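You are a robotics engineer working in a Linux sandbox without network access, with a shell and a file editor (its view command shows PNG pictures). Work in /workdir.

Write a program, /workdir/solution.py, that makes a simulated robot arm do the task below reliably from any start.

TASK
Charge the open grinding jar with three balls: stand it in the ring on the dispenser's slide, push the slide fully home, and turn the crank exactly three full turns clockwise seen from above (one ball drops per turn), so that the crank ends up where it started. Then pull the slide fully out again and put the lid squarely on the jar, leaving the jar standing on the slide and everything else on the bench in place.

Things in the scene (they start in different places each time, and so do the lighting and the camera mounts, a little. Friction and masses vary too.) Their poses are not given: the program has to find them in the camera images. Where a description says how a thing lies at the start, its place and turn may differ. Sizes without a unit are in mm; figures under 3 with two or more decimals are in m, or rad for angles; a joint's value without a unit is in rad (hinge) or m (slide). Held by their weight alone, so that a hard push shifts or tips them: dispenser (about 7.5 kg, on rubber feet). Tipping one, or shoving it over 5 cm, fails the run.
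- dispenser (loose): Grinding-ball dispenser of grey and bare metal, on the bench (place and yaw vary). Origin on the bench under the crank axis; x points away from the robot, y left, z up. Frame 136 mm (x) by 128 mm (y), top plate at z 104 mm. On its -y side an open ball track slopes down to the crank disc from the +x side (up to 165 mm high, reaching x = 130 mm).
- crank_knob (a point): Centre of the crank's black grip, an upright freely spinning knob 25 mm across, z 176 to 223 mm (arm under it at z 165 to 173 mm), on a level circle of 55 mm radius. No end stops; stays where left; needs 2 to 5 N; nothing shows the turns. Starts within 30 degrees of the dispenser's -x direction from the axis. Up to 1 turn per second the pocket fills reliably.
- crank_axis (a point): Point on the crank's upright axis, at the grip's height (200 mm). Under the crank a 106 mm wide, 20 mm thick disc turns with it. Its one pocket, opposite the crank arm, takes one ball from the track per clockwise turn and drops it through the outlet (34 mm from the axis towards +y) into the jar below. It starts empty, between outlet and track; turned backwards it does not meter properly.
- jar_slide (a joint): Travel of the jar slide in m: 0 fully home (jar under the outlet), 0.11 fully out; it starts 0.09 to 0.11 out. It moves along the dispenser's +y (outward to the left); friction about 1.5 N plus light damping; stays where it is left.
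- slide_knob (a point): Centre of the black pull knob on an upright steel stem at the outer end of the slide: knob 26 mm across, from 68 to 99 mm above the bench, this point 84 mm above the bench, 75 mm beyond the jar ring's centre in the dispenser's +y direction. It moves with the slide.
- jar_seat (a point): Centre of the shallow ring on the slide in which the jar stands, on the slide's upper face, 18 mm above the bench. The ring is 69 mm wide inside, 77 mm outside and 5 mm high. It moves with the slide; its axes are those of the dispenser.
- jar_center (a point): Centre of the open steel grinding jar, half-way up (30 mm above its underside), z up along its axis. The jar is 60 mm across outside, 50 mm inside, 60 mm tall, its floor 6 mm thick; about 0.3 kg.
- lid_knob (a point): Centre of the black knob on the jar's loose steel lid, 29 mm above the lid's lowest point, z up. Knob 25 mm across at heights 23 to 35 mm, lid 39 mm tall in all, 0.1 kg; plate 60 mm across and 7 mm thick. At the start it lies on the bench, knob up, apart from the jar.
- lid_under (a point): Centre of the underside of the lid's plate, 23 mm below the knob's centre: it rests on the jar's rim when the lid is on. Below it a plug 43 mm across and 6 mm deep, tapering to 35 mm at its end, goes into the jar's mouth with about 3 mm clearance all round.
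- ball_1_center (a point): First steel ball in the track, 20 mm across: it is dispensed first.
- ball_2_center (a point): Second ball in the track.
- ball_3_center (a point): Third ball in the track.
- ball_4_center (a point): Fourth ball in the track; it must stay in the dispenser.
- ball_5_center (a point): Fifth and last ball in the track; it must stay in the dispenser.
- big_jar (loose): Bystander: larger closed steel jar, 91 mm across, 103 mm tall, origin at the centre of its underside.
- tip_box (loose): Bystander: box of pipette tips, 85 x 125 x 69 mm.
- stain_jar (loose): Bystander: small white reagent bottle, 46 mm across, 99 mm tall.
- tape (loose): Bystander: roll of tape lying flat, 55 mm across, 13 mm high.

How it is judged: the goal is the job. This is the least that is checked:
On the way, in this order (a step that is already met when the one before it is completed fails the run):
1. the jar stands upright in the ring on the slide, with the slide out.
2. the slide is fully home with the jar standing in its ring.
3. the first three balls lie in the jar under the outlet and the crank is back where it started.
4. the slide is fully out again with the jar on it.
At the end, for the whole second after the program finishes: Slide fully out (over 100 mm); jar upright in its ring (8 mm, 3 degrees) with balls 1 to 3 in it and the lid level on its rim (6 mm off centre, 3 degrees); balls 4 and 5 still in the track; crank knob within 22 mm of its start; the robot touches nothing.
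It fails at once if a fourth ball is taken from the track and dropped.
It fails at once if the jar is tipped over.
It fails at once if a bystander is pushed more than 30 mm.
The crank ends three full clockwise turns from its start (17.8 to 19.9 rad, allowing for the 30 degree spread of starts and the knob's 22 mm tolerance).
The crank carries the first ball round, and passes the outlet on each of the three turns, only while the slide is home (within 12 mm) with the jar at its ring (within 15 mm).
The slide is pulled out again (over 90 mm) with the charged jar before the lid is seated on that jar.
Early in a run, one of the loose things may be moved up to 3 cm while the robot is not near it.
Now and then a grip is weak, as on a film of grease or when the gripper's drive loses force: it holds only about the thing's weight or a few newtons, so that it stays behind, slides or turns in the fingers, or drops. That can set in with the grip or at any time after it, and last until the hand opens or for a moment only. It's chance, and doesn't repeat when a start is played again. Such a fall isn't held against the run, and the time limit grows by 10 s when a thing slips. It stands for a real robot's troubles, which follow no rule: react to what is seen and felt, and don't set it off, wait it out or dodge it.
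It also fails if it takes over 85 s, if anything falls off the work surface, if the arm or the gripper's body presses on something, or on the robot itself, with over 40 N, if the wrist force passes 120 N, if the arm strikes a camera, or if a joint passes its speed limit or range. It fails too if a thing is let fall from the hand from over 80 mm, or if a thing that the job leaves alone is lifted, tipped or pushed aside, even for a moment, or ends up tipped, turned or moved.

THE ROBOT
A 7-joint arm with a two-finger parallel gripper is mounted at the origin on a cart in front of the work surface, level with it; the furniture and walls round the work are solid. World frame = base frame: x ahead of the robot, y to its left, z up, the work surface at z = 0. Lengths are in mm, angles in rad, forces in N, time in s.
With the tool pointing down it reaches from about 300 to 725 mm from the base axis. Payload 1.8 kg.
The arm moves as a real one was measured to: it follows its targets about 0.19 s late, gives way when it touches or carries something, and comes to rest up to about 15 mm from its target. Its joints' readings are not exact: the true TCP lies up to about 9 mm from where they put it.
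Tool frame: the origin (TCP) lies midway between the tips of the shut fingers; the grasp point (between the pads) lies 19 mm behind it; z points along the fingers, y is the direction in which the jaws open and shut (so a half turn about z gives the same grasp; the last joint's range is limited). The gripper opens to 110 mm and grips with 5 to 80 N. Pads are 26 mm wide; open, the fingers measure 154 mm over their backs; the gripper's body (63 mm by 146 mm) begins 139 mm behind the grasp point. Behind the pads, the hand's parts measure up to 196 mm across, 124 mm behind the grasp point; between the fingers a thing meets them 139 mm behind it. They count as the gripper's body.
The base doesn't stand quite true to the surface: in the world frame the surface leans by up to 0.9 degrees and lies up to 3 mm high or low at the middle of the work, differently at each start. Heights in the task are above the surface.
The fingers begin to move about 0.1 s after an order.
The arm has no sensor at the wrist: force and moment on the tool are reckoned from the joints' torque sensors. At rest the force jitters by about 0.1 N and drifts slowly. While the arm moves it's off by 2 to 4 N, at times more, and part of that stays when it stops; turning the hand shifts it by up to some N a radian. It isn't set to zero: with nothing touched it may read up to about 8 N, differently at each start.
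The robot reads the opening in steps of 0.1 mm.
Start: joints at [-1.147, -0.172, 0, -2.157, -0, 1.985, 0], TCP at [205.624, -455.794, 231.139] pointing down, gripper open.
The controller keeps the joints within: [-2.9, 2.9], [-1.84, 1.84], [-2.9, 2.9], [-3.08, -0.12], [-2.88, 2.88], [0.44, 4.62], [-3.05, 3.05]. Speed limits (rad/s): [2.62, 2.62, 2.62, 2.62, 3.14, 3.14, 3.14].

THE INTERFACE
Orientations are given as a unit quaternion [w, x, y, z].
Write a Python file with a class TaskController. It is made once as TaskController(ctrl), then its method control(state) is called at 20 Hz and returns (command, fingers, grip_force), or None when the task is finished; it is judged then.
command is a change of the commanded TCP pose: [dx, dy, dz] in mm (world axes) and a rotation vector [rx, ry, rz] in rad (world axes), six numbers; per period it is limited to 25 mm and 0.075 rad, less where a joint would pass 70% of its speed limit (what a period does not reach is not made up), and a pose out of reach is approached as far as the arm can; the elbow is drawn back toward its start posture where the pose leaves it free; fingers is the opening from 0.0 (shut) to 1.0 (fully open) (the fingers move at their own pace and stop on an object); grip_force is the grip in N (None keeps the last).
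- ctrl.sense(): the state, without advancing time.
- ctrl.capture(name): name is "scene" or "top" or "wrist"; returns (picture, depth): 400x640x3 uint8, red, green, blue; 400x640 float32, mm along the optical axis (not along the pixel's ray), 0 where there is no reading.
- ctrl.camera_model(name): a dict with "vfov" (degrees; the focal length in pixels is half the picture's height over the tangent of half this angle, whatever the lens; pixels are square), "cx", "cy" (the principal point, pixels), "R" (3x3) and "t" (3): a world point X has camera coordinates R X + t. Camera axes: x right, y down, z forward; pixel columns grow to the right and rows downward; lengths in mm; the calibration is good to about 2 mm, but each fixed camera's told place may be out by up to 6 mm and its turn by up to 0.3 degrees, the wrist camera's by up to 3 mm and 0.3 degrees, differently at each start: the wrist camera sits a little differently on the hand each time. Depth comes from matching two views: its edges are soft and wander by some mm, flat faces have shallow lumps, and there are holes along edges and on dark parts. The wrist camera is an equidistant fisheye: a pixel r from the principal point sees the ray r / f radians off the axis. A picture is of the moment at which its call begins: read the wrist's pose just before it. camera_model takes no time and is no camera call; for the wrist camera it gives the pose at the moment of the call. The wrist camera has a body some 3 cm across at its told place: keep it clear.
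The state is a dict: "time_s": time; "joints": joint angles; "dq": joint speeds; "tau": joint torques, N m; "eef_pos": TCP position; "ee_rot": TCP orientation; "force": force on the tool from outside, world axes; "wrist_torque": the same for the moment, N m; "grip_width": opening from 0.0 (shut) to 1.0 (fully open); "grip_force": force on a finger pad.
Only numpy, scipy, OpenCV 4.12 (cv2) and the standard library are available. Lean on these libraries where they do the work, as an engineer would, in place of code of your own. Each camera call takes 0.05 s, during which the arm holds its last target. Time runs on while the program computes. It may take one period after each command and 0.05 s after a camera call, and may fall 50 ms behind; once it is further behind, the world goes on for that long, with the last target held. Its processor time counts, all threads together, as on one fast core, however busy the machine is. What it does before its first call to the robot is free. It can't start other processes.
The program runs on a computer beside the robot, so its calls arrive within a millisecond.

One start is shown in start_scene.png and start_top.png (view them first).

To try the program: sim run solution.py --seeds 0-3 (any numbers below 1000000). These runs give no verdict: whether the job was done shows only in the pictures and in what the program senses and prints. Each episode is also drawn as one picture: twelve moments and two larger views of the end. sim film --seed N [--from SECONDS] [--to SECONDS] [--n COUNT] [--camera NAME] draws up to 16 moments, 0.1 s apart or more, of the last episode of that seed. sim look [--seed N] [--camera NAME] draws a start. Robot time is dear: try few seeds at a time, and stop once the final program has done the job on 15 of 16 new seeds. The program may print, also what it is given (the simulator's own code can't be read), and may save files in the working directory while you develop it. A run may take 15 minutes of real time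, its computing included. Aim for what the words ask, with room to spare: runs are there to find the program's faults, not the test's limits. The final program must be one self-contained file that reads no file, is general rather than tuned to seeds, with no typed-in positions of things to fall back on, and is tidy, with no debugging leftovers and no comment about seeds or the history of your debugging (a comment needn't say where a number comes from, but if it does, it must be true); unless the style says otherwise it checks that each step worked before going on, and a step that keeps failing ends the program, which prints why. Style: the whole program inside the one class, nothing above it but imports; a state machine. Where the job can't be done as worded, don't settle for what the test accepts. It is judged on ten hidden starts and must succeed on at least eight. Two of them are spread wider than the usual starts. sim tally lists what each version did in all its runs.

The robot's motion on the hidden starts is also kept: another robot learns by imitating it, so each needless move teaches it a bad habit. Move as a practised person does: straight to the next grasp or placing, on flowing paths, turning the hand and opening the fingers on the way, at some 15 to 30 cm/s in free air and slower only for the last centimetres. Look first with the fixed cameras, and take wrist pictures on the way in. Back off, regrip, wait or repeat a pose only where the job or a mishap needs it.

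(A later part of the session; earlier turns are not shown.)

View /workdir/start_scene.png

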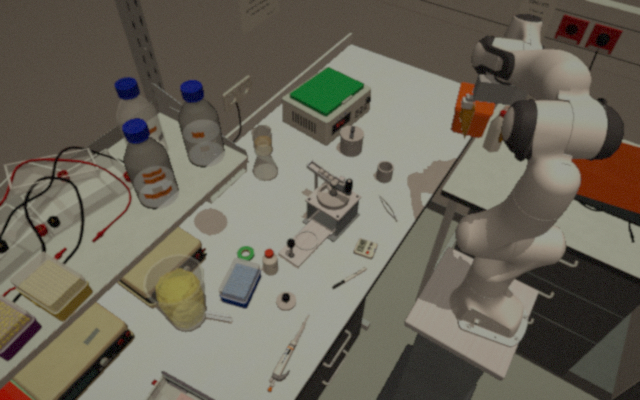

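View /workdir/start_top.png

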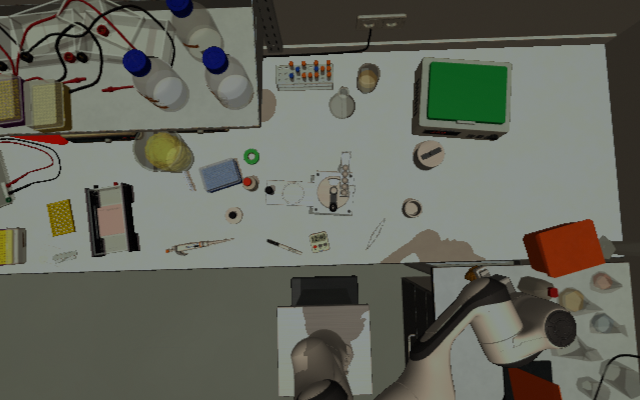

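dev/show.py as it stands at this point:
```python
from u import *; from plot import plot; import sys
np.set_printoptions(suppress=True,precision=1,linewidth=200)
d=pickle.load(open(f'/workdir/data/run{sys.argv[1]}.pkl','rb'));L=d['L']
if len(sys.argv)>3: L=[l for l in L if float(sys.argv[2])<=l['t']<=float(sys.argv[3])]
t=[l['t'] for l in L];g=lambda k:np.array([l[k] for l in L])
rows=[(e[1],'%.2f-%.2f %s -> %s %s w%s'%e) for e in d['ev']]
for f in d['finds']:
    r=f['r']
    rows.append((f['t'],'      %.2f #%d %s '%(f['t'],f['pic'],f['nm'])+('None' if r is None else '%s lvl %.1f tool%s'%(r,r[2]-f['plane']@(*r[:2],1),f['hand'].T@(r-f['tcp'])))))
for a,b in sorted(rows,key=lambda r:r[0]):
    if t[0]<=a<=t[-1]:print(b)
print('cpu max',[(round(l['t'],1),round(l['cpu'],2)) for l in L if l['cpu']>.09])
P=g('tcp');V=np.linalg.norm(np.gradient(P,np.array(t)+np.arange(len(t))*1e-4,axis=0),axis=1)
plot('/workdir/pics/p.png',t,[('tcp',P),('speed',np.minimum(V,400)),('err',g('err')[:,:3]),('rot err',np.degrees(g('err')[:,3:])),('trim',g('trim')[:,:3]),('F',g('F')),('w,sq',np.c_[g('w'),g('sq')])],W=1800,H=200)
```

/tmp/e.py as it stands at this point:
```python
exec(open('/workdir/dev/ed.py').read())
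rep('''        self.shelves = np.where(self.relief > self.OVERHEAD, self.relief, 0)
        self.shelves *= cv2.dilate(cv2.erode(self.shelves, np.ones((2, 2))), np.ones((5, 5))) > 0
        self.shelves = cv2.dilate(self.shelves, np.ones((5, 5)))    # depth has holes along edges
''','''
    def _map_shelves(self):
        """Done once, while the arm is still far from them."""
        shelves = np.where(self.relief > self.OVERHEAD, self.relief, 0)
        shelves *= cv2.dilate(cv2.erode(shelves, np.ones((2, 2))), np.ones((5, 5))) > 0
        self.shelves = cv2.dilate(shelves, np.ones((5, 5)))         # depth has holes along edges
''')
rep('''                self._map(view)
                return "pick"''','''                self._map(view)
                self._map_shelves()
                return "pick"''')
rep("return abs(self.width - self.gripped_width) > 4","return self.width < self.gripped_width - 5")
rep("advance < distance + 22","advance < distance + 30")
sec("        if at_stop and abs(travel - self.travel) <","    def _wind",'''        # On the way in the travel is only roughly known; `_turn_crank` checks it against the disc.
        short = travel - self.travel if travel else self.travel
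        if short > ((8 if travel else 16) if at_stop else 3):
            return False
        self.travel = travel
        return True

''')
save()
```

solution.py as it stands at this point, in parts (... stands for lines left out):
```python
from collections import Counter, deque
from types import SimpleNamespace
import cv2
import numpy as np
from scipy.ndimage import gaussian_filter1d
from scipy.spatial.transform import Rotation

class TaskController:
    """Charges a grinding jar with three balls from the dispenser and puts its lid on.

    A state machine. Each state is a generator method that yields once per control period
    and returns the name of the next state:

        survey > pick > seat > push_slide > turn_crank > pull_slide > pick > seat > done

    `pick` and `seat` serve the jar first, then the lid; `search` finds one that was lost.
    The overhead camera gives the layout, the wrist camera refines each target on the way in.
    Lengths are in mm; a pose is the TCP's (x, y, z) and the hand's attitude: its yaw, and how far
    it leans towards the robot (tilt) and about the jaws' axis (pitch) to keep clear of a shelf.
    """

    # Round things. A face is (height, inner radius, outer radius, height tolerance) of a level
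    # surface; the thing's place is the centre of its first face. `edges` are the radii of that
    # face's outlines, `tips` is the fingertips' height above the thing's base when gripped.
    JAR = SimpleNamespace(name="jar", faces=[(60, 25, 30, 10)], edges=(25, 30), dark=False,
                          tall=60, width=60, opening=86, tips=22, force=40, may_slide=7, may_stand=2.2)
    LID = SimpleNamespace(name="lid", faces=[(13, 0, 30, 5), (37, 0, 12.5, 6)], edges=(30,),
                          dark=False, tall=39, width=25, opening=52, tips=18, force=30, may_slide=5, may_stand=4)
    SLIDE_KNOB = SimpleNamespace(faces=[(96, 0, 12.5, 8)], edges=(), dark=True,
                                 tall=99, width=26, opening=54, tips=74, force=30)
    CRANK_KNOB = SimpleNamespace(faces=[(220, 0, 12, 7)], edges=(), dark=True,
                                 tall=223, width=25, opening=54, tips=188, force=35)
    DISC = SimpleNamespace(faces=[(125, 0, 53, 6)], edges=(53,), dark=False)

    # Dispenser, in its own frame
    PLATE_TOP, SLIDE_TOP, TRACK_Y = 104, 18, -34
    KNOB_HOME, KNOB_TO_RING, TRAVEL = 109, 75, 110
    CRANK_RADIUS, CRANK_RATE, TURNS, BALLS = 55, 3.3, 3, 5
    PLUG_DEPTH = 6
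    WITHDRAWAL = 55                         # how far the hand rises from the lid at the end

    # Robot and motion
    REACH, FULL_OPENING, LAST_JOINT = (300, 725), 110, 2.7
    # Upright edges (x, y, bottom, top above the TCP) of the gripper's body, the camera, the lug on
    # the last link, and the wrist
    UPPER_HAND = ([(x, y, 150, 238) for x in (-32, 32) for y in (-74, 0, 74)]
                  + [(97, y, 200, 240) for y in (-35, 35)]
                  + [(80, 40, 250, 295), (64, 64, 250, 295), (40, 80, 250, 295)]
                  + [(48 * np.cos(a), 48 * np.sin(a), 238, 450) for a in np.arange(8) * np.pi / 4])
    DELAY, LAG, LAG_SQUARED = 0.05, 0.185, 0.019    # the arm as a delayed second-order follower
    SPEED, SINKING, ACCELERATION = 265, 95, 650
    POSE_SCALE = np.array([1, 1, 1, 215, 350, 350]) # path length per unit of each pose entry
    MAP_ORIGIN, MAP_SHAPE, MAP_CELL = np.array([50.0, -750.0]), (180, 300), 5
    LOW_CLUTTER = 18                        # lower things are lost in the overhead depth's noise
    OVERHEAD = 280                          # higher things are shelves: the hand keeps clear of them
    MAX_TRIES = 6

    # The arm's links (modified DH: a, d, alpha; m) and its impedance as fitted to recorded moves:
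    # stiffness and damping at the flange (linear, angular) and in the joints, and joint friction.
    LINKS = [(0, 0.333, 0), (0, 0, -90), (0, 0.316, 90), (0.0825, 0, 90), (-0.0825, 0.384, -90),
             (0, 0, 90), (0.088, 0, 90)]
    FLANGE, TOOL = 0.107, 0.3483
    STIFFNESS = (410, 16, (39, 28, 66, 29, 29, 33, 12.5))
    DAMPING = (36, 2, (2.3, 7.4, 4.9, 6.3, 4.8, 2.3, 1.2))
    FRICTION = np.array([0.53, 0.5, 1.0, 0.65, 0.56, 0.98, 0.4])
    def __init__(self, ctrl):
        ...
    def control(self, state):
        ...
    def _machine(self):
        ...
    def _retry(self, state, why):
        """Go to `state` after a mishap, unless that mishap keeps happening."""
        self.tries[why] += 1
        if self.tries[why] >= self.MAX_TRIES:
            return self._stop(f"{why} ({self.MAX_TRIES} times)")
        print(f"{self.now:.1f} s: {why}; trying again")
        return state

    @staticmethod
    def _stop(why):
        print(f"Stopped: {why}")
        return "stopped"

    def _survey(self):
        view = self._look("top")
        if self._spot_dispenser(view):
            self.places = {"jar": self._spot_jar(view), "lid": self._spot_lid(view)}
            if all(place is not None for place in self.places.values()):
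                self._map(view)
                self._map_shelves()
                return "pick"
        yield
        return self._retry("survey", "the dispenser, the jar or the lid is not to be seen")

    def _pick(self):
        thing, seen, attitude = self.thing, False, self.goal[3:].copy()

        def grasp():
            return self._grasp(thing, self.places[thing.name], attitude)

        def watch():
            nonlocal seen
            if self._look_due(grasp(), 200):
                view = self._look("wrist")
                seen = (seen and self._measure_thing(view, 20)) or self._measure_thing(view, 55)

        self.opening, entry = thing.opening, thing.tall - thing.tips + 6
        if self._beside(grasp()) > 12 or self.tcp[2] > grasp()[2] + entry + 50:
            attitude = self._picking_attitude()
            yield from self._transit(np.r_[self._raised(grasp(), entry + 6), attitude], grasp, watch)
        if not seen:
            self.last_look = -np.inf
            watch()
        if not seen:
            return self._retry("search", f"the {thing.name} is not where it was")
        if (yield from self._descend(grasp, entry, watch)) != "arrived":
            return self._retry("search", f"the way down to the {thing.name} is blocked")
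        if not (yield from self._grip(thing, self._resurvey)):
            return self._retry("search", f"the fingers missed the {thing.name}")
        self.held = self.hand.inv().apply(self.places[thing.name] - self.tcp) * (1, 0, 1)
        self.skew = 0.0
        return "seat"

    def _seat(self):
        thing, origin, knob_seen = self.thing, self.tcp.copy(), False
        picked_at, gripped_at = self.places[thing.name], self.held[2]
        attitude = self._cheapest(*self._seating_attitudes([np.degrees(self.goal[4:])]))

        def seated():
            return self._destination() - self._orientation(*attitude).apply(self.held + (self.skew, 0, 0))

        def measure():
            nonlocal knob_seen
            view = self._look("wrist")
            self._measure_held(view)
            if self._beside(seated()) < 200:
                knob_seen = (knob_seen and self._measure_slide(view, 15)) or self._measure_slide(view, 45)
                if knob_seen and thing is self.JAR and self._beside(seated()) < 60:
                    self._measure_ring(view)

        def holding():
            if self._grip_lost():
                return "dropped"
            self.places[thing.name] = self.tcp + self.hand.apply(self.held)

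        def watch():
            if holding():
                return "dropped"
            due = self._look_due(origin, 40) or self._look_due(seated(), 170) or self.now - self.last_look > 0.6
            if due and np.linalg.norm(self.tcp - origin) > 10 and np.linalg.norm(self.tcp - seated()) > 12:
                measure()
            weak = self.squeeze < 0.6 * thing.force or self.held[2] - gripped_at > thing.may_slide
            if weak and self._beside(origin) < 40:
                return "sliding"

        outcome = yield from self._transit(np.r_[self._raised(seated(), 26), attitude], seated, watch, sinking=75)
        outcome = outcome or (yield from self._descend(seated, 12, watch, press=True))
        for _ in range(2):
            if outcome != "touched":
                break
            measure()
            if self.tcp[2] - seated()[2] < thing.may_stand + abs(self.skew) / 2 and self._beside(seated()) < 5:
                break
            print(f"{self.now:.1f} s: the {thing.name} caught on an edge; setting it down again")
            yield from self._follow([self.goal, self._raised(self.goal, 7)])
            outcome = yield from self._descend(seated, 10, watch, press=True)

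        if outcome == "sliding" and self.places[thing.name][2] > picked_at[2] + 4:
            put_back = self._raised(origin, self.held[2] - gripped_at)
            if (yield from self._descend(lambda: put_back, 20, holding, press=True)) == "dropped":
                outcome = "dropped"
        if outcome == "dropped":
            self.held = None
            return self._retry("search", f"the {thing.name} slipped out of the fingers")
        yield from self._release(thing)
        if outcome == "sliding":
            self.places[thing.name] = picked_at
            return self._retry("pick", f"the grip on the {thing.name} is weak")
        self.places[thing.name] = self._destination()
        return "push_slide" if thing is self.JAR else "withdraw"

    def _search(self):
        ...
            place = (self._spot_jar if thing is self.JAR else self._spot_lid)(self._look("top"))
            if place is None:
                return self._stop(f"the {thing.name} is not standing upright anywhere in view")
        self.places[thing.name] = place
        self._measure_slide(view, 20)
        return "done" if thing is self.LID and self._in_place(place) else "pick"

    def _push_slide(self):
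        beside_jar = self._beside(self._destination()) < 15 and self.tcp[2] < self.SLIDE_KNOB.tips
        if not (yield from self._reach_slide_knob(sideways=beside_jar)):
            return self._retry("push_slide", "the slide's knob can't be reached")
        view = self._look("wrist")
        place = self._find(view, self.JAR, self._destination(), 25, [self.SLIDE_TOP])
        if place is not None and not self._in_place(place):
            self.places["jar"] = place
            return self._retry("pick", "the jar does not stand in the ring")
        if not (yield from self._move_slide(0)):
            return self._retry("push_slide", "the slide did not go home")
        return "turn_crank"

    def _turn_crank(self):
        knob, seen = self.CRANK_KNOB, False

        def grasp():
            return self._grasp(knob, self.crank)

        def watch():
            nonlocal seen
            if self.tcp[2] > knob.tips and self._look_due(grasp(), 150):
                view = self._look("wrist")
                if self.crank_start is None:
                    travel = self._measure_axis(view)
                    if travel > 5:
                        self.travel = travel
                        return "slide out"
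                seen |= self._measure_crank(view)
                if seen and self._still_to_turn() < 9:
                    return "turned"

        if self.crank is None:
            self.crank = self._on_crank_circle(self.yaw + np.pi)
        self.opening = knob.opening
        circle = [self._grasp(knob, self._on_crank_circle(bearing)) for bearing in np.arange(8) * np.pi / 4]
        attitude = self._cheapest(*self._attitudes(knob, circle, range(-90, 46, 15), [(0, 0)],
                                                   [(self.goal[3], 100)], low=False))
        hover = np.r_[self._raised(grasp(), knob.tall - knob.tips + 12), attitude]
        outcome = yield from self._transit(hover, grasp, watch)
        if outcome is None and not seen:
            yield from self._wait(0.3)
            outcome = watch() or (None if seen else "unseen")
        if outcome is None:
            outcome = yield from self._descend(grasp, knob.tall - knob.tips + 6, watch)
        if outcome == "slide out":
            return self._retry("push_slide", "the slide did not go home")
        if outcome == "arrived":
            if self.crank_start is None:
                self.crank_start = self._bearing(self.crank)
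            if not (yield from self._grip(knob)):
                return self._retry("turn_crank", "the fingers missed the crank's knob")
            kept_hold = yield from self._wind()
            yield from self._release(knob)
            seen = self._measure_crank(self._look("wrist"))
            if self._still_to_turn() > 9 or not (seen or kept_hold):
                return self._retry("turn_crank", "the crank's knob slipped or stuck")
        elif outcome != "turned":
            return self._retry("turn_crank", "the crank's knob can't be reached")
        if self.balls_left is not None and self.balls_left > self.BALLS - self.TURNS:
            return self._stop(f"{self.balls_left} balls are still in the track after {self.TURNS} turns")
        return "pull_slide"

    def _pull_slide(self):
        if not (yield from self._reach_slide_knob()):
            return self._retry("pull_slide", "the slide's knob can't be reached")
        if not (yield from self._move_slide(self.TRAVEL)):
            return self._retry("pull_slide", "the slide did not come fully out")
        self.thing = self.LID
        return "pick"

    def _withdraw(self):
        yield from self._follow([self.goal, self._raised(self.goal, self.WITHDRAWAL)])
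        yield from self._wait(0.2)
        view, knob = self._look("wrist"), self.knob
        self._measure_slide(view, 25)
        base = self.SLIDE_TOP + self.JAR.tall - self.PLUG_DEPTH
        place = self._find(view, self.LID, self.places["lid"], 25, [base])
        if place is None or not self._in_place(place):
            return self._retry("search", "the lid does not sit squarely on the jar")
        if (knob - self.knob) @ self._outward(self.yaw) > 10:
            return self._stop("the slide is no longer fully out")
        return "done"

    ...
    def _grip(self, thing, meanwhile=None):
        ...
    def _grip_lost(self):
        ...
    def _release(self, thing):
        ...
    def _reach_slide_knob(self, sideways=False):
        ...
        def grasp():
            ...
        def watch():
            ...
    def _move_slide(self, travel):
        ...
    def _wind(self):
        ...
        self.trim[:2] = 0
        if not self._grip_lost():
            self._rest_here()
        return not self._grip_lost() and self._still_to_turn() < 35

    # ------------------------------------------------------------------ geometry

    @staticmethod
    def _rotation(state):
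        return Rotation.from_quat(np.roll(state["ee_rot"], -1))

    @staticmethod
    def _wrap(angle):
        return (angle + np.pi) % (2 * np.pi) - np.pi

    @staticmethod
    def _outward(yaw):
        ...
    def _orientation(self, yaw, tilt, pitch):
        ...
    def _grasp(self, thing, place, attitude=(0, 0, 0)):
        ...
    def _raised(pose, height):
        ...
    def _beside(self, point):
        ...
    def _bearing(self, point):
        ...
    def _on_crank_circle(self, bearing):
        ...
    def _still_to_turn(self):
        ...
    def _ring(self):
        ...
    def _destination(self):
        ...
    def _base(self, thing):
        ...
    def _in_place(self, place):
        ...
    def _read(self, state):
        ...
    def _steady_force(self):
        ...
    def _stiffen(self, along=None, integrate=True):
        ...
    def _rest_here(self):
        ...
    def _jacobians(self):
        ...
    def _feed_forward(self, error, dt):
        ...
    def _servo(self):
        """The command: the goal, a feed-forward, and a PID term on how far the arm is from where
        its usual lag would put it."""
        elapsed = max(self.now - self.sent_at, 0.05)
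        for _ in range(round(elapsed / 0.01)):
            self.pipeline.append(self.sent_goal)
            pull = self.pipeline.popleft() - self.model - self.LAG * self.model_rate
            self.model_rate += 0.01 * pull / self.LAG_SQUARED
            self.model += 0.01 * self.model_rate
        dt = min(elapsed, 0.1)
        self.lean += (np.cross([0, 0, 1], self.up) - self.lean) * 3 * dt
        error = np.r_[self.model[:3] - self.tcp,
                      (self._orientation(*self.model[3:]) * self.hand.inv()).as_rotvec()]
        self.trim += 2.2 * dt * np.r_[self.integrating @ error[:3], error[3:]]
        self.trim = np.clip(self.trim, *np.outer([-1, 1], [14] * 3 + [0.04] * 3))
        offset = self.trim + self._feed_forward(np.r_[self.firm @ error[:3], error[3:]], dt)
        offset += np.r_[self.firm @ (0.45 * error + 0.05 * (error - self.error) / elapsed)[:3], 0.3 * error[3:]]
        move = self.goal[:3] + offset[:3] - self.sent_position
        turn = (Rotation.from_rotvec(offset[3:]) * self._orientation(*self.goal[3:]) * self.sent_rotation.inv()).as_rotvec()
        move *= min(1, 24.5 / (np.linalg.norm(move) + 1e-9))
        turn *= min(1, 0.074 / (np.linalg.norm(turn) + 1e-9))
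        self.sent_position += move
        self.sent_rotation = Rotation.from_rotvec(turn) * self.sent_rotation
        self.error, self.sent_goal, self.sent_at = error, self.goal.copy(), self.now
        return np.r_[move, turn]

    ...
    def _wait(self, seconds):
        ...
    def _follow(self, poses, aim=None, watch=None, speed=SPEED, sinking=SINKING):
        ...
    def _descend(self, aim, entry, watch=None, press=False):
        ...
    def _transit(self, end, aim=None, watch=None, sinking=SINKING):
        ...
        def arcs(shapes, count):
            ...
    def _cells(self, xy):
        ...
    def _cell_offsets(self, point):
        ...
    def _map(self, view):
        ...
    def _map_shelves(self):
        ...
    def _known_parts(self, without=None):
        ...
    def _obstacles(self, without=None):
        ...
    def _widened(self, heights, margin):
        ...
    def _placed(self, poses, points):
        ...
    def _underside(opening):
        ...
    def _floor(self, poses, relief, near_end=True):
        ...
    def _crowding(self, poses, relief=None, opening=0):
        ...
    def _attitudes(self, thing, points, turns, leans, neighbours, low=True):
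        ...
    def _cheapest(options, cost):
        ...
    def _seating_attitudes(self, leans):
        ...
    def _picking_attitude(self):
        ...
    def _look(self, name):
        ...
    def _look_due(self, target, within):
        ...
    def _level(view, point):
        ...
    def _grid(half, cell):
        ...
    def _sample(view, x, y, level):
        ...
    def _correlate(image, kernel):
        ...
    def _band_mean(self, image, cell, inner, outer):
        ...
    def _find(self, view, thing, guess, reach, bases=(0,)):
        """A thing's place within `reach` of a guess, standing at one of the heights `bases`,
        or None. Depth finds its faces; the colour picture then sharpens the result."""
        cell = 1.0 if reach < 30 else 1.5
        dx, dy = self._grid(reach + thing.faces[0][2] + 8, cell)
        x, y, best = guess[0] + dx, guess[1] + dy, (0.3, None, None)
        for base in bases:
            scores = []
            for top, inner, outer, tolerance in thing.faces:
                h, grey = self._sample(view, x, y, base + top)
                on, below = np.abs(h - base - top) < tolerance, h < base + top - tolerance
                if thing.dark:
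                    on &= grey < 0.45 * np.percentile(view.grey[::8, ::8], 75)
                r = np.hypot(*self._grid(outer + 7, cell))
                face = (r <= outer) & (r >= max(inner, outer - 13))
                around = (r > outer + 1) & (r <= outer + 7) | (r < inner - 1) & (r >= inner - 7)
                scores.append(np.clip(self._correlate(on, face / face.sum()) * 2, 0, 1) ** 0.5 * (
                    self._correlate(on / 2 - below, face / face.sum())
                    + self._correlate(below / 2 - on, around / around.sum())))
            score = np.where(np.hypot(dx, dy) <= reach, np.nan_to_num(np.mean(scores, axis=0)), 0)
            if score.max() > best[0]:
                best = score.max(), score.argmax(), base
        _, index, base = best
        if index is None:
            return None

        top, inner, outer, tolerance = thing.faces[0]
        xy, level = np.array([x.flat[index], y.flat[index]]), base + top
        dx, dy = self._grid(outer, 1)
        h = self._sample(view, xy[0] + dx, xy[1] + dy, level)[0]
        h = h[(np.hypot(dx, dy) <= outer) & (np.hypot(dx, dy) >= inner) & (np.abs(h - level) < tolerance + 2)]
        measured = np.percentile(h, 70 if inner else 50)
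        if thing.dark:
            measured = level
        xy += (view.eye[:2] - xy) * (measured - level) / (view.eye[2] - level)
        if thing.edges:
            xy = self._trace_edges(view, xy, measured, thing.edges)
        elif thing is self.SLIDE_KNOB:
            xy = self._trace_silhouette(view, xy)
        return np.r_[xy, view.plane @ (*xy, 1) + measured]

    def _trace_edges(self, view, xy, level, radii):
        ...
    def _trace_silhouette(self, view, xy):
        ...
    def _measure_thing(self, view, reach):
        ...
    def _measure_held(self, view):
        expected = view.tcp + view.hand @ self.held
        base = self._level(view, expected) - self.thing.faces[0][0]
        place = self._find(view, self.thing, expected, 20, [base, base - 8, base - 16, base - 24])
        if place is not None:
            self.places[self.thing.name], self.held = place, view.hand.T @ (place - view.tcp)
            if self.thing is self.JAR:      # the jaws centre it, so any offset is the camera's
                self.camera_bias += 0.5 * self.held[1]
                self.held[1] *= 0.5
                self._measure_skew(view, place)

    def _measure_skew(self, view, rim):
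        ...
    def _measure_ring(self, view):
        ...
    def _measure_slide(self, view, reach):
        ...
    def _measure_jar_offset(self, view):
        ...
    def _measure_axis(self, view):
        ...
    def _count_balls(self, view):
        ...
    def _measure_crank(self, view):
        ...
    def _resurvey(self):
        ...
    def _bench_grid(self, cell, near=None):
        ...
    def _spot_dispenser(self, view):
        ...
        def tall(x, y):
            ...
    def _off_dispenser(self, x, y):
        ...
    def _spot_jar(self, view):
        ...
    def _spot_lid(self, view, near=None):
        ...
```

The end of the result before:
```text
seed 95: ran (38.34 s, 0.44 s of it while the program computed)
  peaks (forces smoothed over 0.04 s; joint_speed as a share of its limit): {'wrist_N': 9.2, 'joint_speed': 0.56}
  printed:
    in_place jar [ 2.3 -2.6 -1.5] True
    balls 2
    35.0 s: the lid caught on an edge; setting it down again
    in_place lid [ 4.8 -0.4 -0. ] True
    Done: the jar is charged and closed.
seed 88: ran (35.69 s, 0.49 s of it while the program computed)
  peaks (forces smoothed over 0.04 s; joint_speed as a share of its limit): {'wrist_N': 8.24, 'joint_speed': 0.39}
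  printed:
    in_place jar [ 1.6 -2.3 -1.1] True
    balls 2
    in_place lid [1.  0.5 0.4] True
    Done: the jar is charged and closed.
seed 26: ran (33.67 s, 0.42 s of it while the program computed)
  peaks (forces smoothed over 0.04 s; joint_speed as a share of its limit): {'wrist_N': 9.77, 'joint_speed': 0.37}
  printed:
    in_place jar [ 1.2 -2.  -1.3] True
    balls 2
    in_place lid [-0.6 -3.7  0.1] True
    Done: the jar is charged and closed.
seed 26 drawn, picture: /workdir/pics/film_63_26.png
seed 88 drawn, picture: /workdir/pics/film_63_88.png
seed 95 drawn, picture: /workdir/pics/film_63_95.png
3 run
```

```bash
cd /workdir/dev; python3 show.py 95 25.5 40
```

View /workdir/pics/p.png

```text
26.33-26.53 move_slide/release -> None [646.1 216.9  77.6] w46.0
24.43-26.58 move_slide -> True [646.1 216.9  77.6] w51.1
21.93-26.58 pull_slide -> pick [646.1 216.9  77.6] w51.1
      26.58 #35 SLIDE_KNOB [642.6 219.2 100.3] lvl 96.0 tool[  1.4   3.  -22.8]
      26.58 #35 JAR [641.1 142.   82. ] lvl 76.5 tool[-74.1 -12.1  -3.6]
      29.14 #36 LID [ 477.1 -346.9   21.7] lvl 12.7 tool[-161.2    1.   114.2]
      29.49 #37 LID [ 477.1 -353.5   20.6] lvl 12.8 tool[-85.4  11.8  92.4]
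      29.84 #38 LID [ 475.6 -352.6   19.1] lvl 12.9 tool[-10.5   1.1  68.2]
26.58-29.94 pick/transit -> None [ 471.7 -351.9   75.4] w52.0
      30.19 #39 LID [ 475.1 -352.7   18.4] lvl 12.8 tool[12.   3.2 38.3]
29.94-30.64 pick/descend -> arrived [ 474.3 -357.4   24.3] w52.0
30.64-30.94 pick/grip -> True [ 476.1 -355.5   23.4] w21.0
26.58-30.94 pick -> seat [ 476.1 -355.5   23.4] w21.0
      31.44 #40 LID [ 475.5 -348.9   34.1] lvl 28.5 tool[5.3 0.6 4.1]
      31.79 #41 LID [ 482.7 -314.1   75.6] lvl 70.0 tool[5.3 0.1 4.2]
      32.44 #42 LID [ 481.7 -150.   105.7] lvl 100.9 tool[5.2 0.6 4.1]
      33.09 #43 LID [497.8   4.7 131.2] lvl 126.9 tool[5.5 0.6 6.3]
      33.09 #43 SLIDE_KNOB [636.6 213.2  98. ] lvl 96.0 tool[ 84.8 240.1  19.8]
      33.44 #44 LID [529.2  80.8 138.7] lvl 134.6 tool[5.8 0.2 6.3]
      33.44 #44 SLIDE_KNOB [638.6 215.2  99.7] lvl 96.0 tool[ 23.  173.6  41.4]
      33.79 #45 LID [589.9 130.  138.4] lvl 133.9 tool[5.8 0.2 6.3]
      33.79 #45 SLIDE_KNOB [639.6 216.2  99.9] lvl 96.0 tool[22.9 99.4 41.6]
30.94-34.04 seat/transit -> None [633.1 134.7 136.2] w18.8
      34.14 #46 LID [633.9 135.6 125.1] lvl 120.1 tool[ 3.7 -0.2  6.8]
      34.14 #46 SLIDE_KNOB [640.6 216.2  99.5] lvl 96.0 tool[47.8 70.6 22.1]
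      34.49 #47 LID [636.7 140.8 103.8] lvl 99.0 tool[6.  0.7 6.4]
      34.49 #47 SLIDE_KNOB [640.6 217.2  99.4] lvl 96.0 tool[44.4 66.8  1.1]
34.04-34.94 seat/descend -> touched [643.5 137.6  97. ] w18.8
      34.99 #48 LID [642.3 139.1  89.4] lvl 84.7 tool[3.6 0.5 6.9]
      34.99 #48 SLIDE_KNOB [639.6 217.2  99.2] lvl 96.0 tool[ 45.5  64.  -13.4]
35.19-35.84 seat/descend -> touched [642.7 138.7  96.8] w18.8
      35.89 #49 LID [641.  139.6  89.2] lvl 84.7 tool[ 3.7 -0.2  6.9]
      35.89 #49 SLIDE_KNOB [639.6 218.2  99.1] lvl 96.0 tool[ 44.5  64.6 -13.6]
35.89-36.14 seat/release -> None [644.2 139.8  97.3] w42.4
30.94-36.14 seat -> withdraw [644.2 139.8  97.3] w42.4
36.14-37.04 withdraw -> done [644.1 139.2 155.9] w52.0
      37.04 #50 SLIDE_KNOB [640.9 215.5  99.5] lvl 96.0 tool[57.6 61.4 44.6]
      37.04 #50 LID [644.1 138.   89.9] lvl 84.7 tool[15.8 -1.5 64.8]
cpu max []
```

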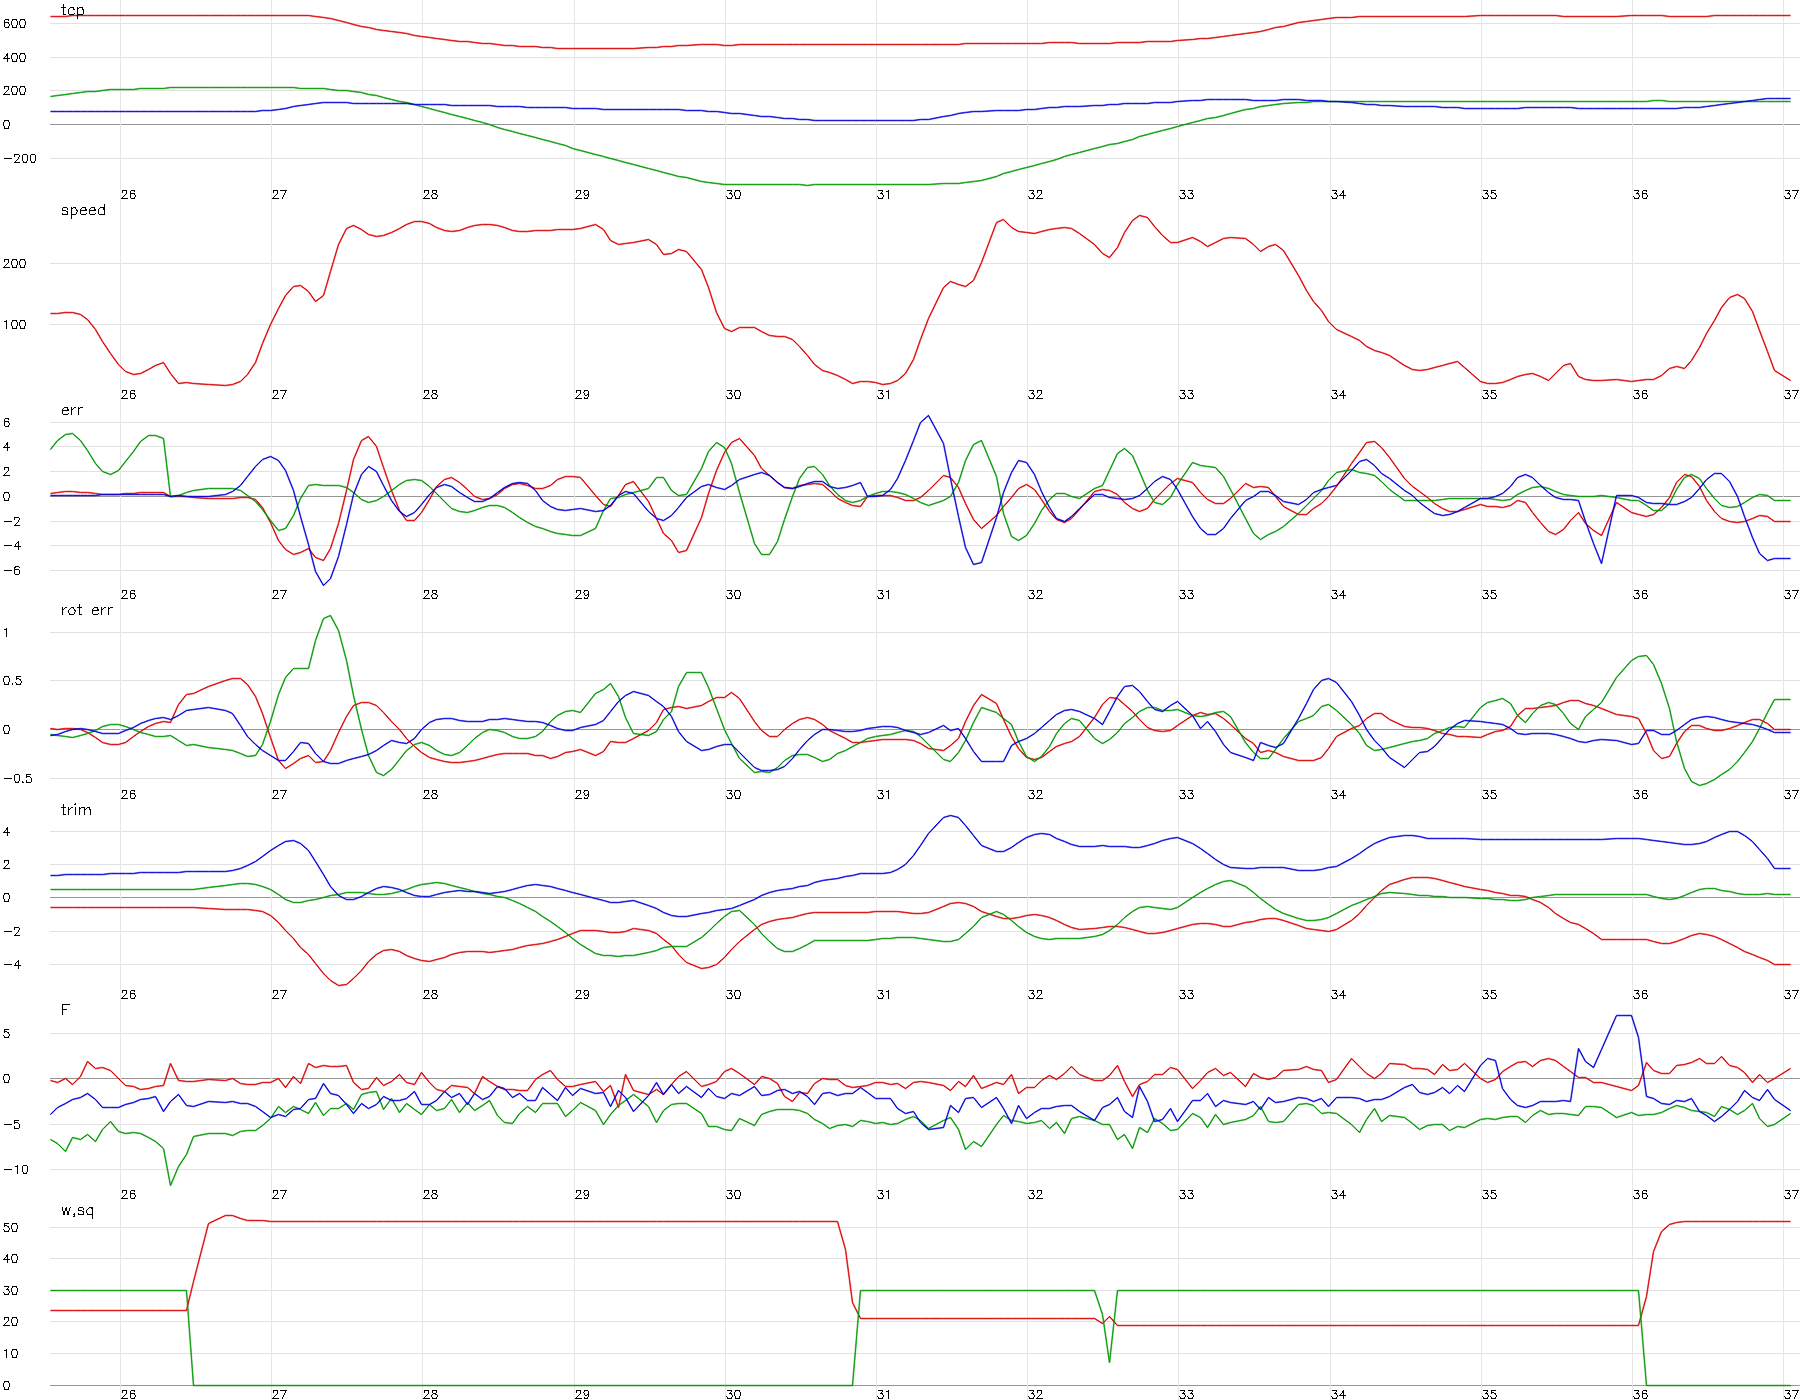

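```bash
cd /workdir && cat > /tmp/e.py <<'EOF'
exec(open('/workdir/dev/ed.py').read())
rep("abs(self.skew) / 2 and self._beside(seated()) < 5:","abs(self.skew) / 2 and self._beside(seated()) < 8:")
rep('''    @staticmethod
    def _level(view, point):
        return point[2] - view.plane @ (*point[:2], 1)

''','')
rep("base = self._level(view, expected) - self.thing.faces[0][0]","base = expected[2] - view.plane @ (*expected[:2], 1) - self.thing.faces[0][0]")
rep("pull_slide > pick > seat > done","pull_slide > pick > seat > withdraw > done")
rep('''    # face's outlines, `tips` is the fingertips' height above the thing's base when gripped.
''','''    # face's outlines, `tips` is the fingertips' height above the thing's base when gripped. A load
    # `may_slide` so far in the fingers, and `may_stand` so far above its seat when it touches down.
''')
rep('''    LID = SimpleNamespace(name="lid", faces=[(13, 0, 30, 5), (37, 0, 12.5, 6)], edges=(30,),
                          dark=False, tall=39,''','''    LID = SimpleNamespace(name="lid", faces=[(13, 0, 30, 5), (37, 0, 12.5, 6)], edges=(30,), dark=False,
                          tall=39,''')
rep('''    PLUG_DEPTH = 6
    WITHDRAWAL = 55                         # how far the hand rises from the lid at the end
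''','')
rep('''    DISC = SimpleNamespace(faces=[(125, 0, 53, 6)], edges=(53,), dark=False)
''','''    DISC = SimpleNamespace(faces=[(125, 0, 53, 6)], edges=(53,), dark=False)
    PLUG_DEPTH = 6
''')
rep('''    POSE_SCALE = np.array([1, 1, 1, 215, 350, 350]) # path length per unit of each pose entry
''','''    POSE_SCALE = np.array([1, 1, 1, 215, 350, 350])     # path length per unit of each pose entry
    WITHDRAWAL = 55                         # how far the hand rises from the lid at the end
''')
rep('''        turn = (Rotation.from_rotvec(offset[3:]) * self._orientation(*self.goal[3:]) * self.sent_rotation.inv()).as_rotvec()
''','''        rotation = Rotation.from_rotvec(offset[3:]) * self._orientation(*self.goal[3:])
        turn = (rotation * self.sent_rotation.inv()).as_rotvec()
''')
rep('''        measured = np.percentile(h, 70 if inner else 50)
        if thing.dark:
            measured = level
''','''        measured = level if thing.dark or not h.size else np.percentile(h, 70 if inner else 50)
''')
rep('''        for _ in range(2):
            if outcome != "touched":''','''        for _ in range(2):
            if outcome != "touched":''')
rep('''    def _pick(self):
''','''    def _pick(self):
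        """Grip the jar or the lid from above."""
''')
rep('''    def _seat(self):
''','''    def _seat(self):
        """Carry the jar to the ring, or the lid to the jar, and set it down by touch."""
''')
rep('''    def _survey(self):
''','''    def _survey(self):
        """Find the dispenser, the jar, the lid and the obstacles from overhead."""
''')
rep('''    def _push_slide(self):
''','''    def _push_slide(self):
        """Check that the jar stands in the ring, and push the slide home."""
''')
rep('''    def _turn_crank(self):
''','''    def _turn_crank(self):
        """Check that the slide is home, and make the turns, or what is left of them after a slip."""
''')
rep('''    def _pull_slide(self):
''','''    def _pull_slide(self):
        """Pull the slide out to its stop."""
''')
rep('''    def _withdraw(self):
''','''    def _withdraw(self):
        """Lift the hand clear and check the result."""
''')
save()
EOF
python3 /tmp/e.py; awk 'length>120{print FILENAME": "FNR": "length}' solution.py; python3 -m pyflakes solution.py 2>&1 | head; python3 - <<'EOF'
import re
s=open('/workdir/solution.py').read()
for n in set(re.findall(r'def (_\w+)',s))|set(re.findall(r'\b([A-Z][A-Z_]{2,})\b',s))|set(re.findall(r'self\.(\w+)',s)):
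    if len(re.findall(r'\b'+n+r'\b',s))<2: print('once',n)
EOF
sed -n 1,330p solution.py
```

```text
once _survey
once _pull_slide
once _seat
once _search
once PID
once BORDER_REPLICATE
once _pick
once INTER_LINEAR
once INTER_NEAREST
once _withdraw
once BORDER_CONSTANT
once MORPH_OPEN
once __init__
once _push_slide
from collections import Counter, deque
from types import SimpleNamespace

import cv2
import numpy as np
from scipy.ndimage import gaussian_filter1d
from scipy.spatial.transform import Rotation


class TaskController:
    """Charges a grinding jar with three balls from the dispenser and puts its lid on.

    A state machine. Each state is a generator method that yields once per control period
    and returns the name of the next state:

        survey > pick > seat > push_slide > turn_crank > pull_slide > pick > seat > withdraw > done

    `pick` and `seat` serve the jar first, then the lid; `search` finds one that was lost.
    The overhead camera gives the layout, the wrist camera refines each target on the way in.
    Lengths are in mm; a pose is the TCP's (x, y, z) and the hand's attitude: its yaw, and how far
    it leans towards the robot (tilt) and about the jaws' axis (pitch) to keep clear of a shelf.
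    """

    # Round things. A face is (height, inner radius, outer radius, height tolerance) of a level
    # surface; the thing's place is the centre of its first face. `edges` are the radii of that
    # face's outlines, `tips` is the fingertips' height above the thing's base when gripped. A load
    # `may_slide` so far in the fingers, and `may_stand` so far above its seat when it touches down.
    JAR = SimpleNamespace(name="jar", faces=[(60, 25, 30, 10)], edges=(25, 30), dark=False,
                          tall=60, width=60, opening=86, tips=22, force=40, may_slide=7, may_stand=2.2)
    LID = SimpleNamespace(name="lid", faces=[(13, 0, 30, 5), (37, 0, 12.5, 6)], edges=(30,), dark=False,
                          tall=39, width=25, opening=52, tips=18, force=30, may_slide=5, may_stand=4)
    SLIDE_KNOB = SimpleNamespace(faces=[(96, 0, 12.5, 8)], edges=(), dark=True,
                                 tall=99, width=26, opening=54, tips=74, force=30)
    CRANK_KNOB = SimpleNamespace(faces=[(220, 0, 12, 7)], edges=(), dark=True,
                                 tall=223, width=25, opening=54, tips=188, force=35)
    DISC = SimpleNamespace(faces=[(125, 0, 53, 6)], edges=(53,), dark=False)
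    PLUG_DEPTH = 6

    # Dispenser, in its own frame
    PLATE_TOP, SLIDE_TOP, TRACK_Y = 104, 18, -34
    KNOB_HOME, KNOB_TO_RING, TRAVEL = 109, 75, 110
    CRANK_RADIUS, CRANK_RATE, TURNS, BALLS = 55, 3.3, 3, 5

    # Robot and motion
    REACH, FULL_OPENING, LAST_JOINT = (300, 725), 110, 2.7
    # Upright edges (x, y, bottom, top above the TCP) of the gripper's body, the camera, the lug on
    # the last link, and the wrist
    UPPER_HAND = ([(x, y, 150, 238) for x in (-32, 32) for y in (-74, 0, 74)]
                  + [(97, y, 200, 240) for y in (-35, 35)]
                  + [(80, 40, 250, 295), (64, 64, 250, 295), (40, 80, 250, 295)]
                  + [(48 * np.cos(a), 48 * np.sin(a), 238, 450) for a in np.arange(8) * np.pi / 4])
    DELAY, LAG, LAG_SQUARED = 0.05, 0.185, 0.019    # the arm as a delayed second-order follower
    SPEED, SINKING, ACCELERATION = 265, 95, 650
    POSE_SCALE = np.array([1, 1, 1, 215, 350, 350])     # path length per unit of each pose entry
    WITHDRAWAL = 55                         # how far the hand rises from the lid at the end
    MAP_ORIGIN, MAP_SHAPE, MAP_CELL = np.array([50.0, -750.0]), (180, 300), 5
    LOW_CLUTTER = 18                        # lower things are lost in the overhead depth's noise
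    OVERHEAD = 280                          # higher things are shelves: the hand keeps clear of them
    MAX_TRIES = 6

    # The arm's links (modified DH: a, d, alpha; m) and its impedance as fitted to recorded moves:
    # stiffness and damping at the flange (linear, angular) and in the joints, and joint friction.
    LINKS = [(0, 0.333, 0), (0, 0, -90), (0, 0.316, 90), (0.0825, 0, 90), (-0.0825, 0.384, -90),
             (0, 0, 90), (0.088, 0, 90)]
    FLANGE, TOOL = 0.107, 0.3483
    STIFFNESS = (410, 16, (39, 28, 66, 29, 29, 33, 12.5))
    DAMPING = (36, 2, (2.3, 7.4, 4.9, 6.3, 4.8, 2.3, 1.2))
    FRICTION = np.array([0.53, 0.5, 1.0, 0.65, 0.56, 0.98, 0.4])

    def __init__(self, ctrl):
        self.ctrl = ctrl
        self.rays = {}
        self.camera_bias = 0.0              # the wrist camera's mounting error along the jaws
        self.relief = self.shelves = np.zeros(self.MAP_SHAPE, np.float32)
        self.bench_z = 0.0                  # the bench under the hand, as the wrist camera sees it
        self.places = {}                    # jar and lid, by name
        self.thing = self.JAR               # the one being handled
        self.held = None                    # its place in the tool frame while it is gripped
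        self.skew = 0.0                     # how far the gripped jar's foot has swung out
        self.gripped_width = 0.0
        self.axis = self.yaw = self.knob = self.travel = None       # dispenser and slide
        self.crank = self.crank_start = self.balls_left = None
        self.turned = 0.0                   # the crank's clockwise angle from its start
        self.jar_offset = np.zeros(3)       # the standing jar's centre from the ring's
        self.tries = Counter()

        state = ctrl.sense()
        self.now = self.last_look = state["time_s"]
        self.forces = deque(maxlen=8)
        hand = self._rotation(state)
        self.goal = np.r_[state["eef_pos"], hand.as_euler("xyz")[2], 0, 0]
        self.home = self.goal.copy()
        self.model, self.model_rate = self.goal.copy(), np.zeros(6)
        self.sent_goal, self.sent_at = self.goal.copy(), self.now
        self.sent_position, self.sent_rotation = self.goal[:3].copy(), hand
        self.pipeline = deque([self.goal.copy()] * round(self.DELAY / 0.01))
        self.error, self.trim = np.zeros(6), np.zeros(6)
        self.posture, self.drag = np.array(state["joints"]), np.zeros(7)
        self.lean, self.up = np.zeros(3), np.array([0.0, 0.0, 1.0])
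        self.opening, self.grip_force = self.FULL_OPENING, self.JAR.force
        self._stiffen()
        self.steps = self._machine()

    def control(self, state):
        self._read(state)
        if next(self.steps, "finished") == "finished":
            return None
        return self._servo(), self.opening / self.FULL_OPENING, self.grip_force

    # ------------------------------------------------------------------ states

    def _machine(self):
        state = "survey"
        while state not in ("done", "stopped"):
            state = yield from getattr(self, "_" + state)()
        if state == "done":
            print("Done: the jar is charged and closed.")

    def _retry(self, state, why):
        """Go to `state` after a mishap, unless that mishap keeps happening."""
        self.tries[why] += 1
        if self.tries[why] >= self.MAX_TRIES:
            return self._stop(f"{why} ({self.MAX_TRIES} times)")
        print(f"{self.now:.1f} s: {why}; trying again")
        return state

    @staticmethod
    def _stop(why):
        print(f"Stopped: {why}")
        return "stopped"

    def _survey(self):
        """Find the dispenser, the jar, the lid and the obstacles from overhead."""
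        view = self._look("top")
        if self._spot_dispenser(view):
            self.places = {"jar": self._spot_jar(view), "lid": self._spot_lid(view)}
            if all(place is not None for place in self.places.values()):
                self._map(view)
                self._map_shelves()
                return "pick"
        yield
        return self._retry("survey", "the dispenser, the jar or the lid is not to be seen")

    def _pick(self):
        """Grip the jar or the lid from above."""
        thing, seen, attitude = self.thing, False, self.goal[3:].copy()

        def grasp():
            return self._grasp(thing, self.places[thing.name], attitude)

        def watch():
            nonlocal seen
            if self._look_due(grasp(), 200):
                view = self._look("wrist")
                seen = (seen and self._measure_thing(view, 20)) or self._measure_thing(view, 55)

        self.opening, entry = thing.opening, thing.tall - thing.tips + 6
        if self._beside(grasp()) > 12 or self.tcp[2] > grasp()[2] + entry + 50:
            attitude = self._picking_attitude()
            yield from self._transit(np.r_[self._raised(grasp(), entry + 6), attitude], grasp, watch)
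        if not seen:
            self.last_look = -np.inf
            watch()
        if not seen:
            return self._retry("search", f"the {thing.name} is not where it was")
        if (yield from self._descend(grasp, entry, watch)) != "arrived":
            return self._retry("search", f"the way down to the {thing.name} is blocked")
        if not (yield from self._grip(thing, self._resurvey)):
            return self._retry("search", f"the fingers missed the {thing.name}")
        self.held = self.hand.inv().apply(self.places[thing.name] - self.tcp) * (1, 0, 1)
        self.skew = 0.0
        return "seat"

    def _seat(self):
        """Carry the jar to the ring, or the lid to the jar, and set it down by touch."""
        thing, origin, knob_seen = self.thing, self.tcp.copy(), False
        picked_at, gripped_at = self.places[thing.name], self.held[2]
        attitude = self._cheapest(*self._seating_attitudes([np.degrees(self.goal[4:])]))

        def seated():
            return self._destination() - self._orientation(*attitude).apply(self.held + (self.skew, 0, 0))

        def measure():
            nonlocal knob_seen
            view = self._look("wrist")
            self._measure_held(view)
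            if self._beside(seated()) < 200:
                knob_seen = (knob_seen and self._measure_slide(view, 15)) or self._measure_slide(view, 45)
                if knob_seen and thing is self.JAR and self._beside(seated()) < 60:
                    self._measure_ring(view)

        def holding():
            if self._grip_lost():
                return "dropped"
            self.places[thing.name] = self.tcp + self.hand.apply(self.held)

        def watch():
            if holding():
                return "dropped"
            due = self._look_due(origin, 40) or self._look_due(seated(), 170) or self.now - self.last_look > 0.6
            if due and np.linalg.norm(self.tcp - origin) > 10 and np.linalg.norm(self.tcp - seated()) > 12:
                measure()
            weak = self.squeeze < 0.6 * thing.force or self.held[2] - gripped_at > thing.may_slide
            if weak and self._beside(origin) < 40:
                return "sliding"

        outcome = yield from self._transit(np.r_[self._raised(seated(), 26), attitude], seated, watch, sinking=75)
        outcome = outcome or (yield from self._descend(seated, 12, watch, press=True))
        for _ in range(2):
            if outcome != "touched":
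                break
            measure()
            if self.tcp[2] - seated()[2] < thing.may_stand + abs(self.skew) / 2 and self._beside(seated()) < 8:
                break
            print(f"{self.now:.1f} s: the {thing.name} caught on an edge; setting it down again")
            yield from self._follow([self.goal, self._raised(self.goal, 7)])
            outcome = yield from self._descend(seated, 10, watch, press=True)

        if outcome == "sliding" and self.places[thing.name][2] > picked_at[2] + 4:
            put_back = self._raised(origin, self.held[2] - gripped_at)
            if (yield from self._descend(lambda: put_back, 20, holding, press=True)) == "dropped":
                outcome = "dropped"
        if outcome == "dropped":
            self.held = None
            return self._retry("search", f"the {thing.name} slipped out of the fingers")
        yield from self._release(thing)
        if outcome == "sliding":
            self.places[thing.name] = picked_at
            return self._retry("pick", f"the grip on the {thing.name} is weak")
        self.places[thing.name] = self._destination()
        return "push_slide" if thing is self.JAR else "withdraw"

    def _search(self):
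        """Find the jar or the lid after a mishap: from just above, or else from overhead."""
        thing, last = self.thing, self.places[self.thing.name]
        pose = np.r_[last[:2], 0, self.goal[3:]]
        yield from self._transit(self._raised(pose, self._floor(pose[None], self._obstacles())[0] + 25))
        self.opening = thing.opening        # only now: shut fingers may have dipped into the jar
        yield from self._wait(0.25)
        view = self._look("wrist")
        bases = [0, self.SLIDE_TOP, self.SLIDE_TOP + 8, self.PLATE_TOP, self.DISC.faces[0][0]]
        if thing is self.LID:
            bases += [self.SLIDE_TOP + self.JAR.tall - self.PLUG_DEPTH, self.SLIDE_TOP + self.JAR.tall]
        place = self._find(view, thing, last, 110, bases)
        if place is None:
            yield from self._transit(self.home)
            yield from self._wait(0.3)
            place = (self._spot_jar if thing is self.JAR else self._spot_lid)(self._look("top"))
            if place is None:
                return self._stop(f"the {thing.name} is not standing upright anywhere in view")
        self.places[thing.name] = place
        self._measure_slide(view, 20)
        return "done" if thing is self.LID and self._in_place(place) else "pick"

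    def _push_slide(self):
        """Check that the jar stands in the ring, and push the slide home."""
        beside_jar = self._beside(self._destination()) < 15 and self.tcp[2] < self.SLIDE_KNOB.tips
        if not (yield from self._reach_slide_knob(sideways=beside_jar)):
            return self._retry("push_slide", "the slide's knob can't be reached")
        view = self._look("wrist")
        place = self._find(view, self.JAR, self._destination(), 25, [self.SLIDE_TOP])
        if place is not None and not self._in_place(place):
            self.places["jar"] = place
            return self._retry("pick", "the jar does not stand in the ring")
        if not (yield from self._move_slide(0)):
            return self._retry("push_slide", "the slide did not go home")
        return "turn_crank"

    def _turn_crank(self):
        """Check that the slide is home, and make the turns, or what is left of them after a slip."""
        knob, seen = self.CRANK_KNOB, False

        def grasp():
            return self._grasp(knob, self.crank)

        def watch():
            nonlocal seen
            if self.tcp[2] > knob.tips and self._look_due(grasp(), 150):
                view = self._look("wrist")
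                if self.crank_start is None:
                    travel = self._measure_axis(view)
                    if travel > 5:
                        self.travel = travel
                        return "slide out"
                seen |= self._measure_crank(view)
                if seen and self._still_to_turn() < 9:
                    return "turned"

        if self.crank is None:
            self.crank = self._on_crank_circle(self.yaw + np.pi)
        self.opening = knob.opening
        circle = [self._grasp(knob, self._on_crank_circle(bearing)) for bearing in np.arange(8) * np.pi / 4]
        attitude = self._cheapest(*self._attitudes(knob, circle, range(-90, 46, 15), [(0, 0)],
                                                   [(self.goal[3], 100)], low=False))
        hover = np.r_[self._raised(grasp(), knob.tall - knob.tips + 12), attitude]
        outcome = yield from self._transit(hover, grasp, watch)
        if outcome is None and not seen:
            yield from self._wait(0.3)
            outcome = watch() or (None if seen else "unseen")
        if outcome is None:
            outcome = yield from self._descend(grasp, knob.tall - knob.tips + 6, watch)
        if outcome == "slide out":
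            return self._retry("push_slide", "the slide did not go home")
        if outcome == "arrived":
            if self.crank_start is None:
                self.crank_start = self._bearing(self.crank)
            if not (yield from self._grip(knob)):
                return self._retry("turn_crank", "the fingers missed the crank's knob")
            kept_hold = yield from self._wind()
            yield from self._release(knob)
            seen = self._measure_crank(self._look("wrist"))
            if self._still_to_turn() > 9 or not (seen or kept_hold):
                return self._retry("turn_crank", "the crank's knob slipped or stuck")
        elif outcome != "turned":
            return self._retry("turn_crank", "the crank's knob can't be reached")
        if self.balls_left is not None and self.balls_left > self.BALLS - self.TURNS:
            return self._stop(f"{self.balls_left} balls are still in the track after {self.TURNS} turns")
        return "pull_slide"

    def _pull_slide(self):
        """Pull the slide out to its stop."""
        if not (yield from self._reach_slide_knob()):
            return self._retry("pull_slide", "the slide's knob can't be reached")
        if not (yield from self._move_slide(self.TRAVEL)):
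            return self._retry("pull_slide", "the slide did not come fully out")
        self.thing = self.LID
        return "pick"

    def _withdraw(self):
        """Lift the hand clear and check the result."""
```

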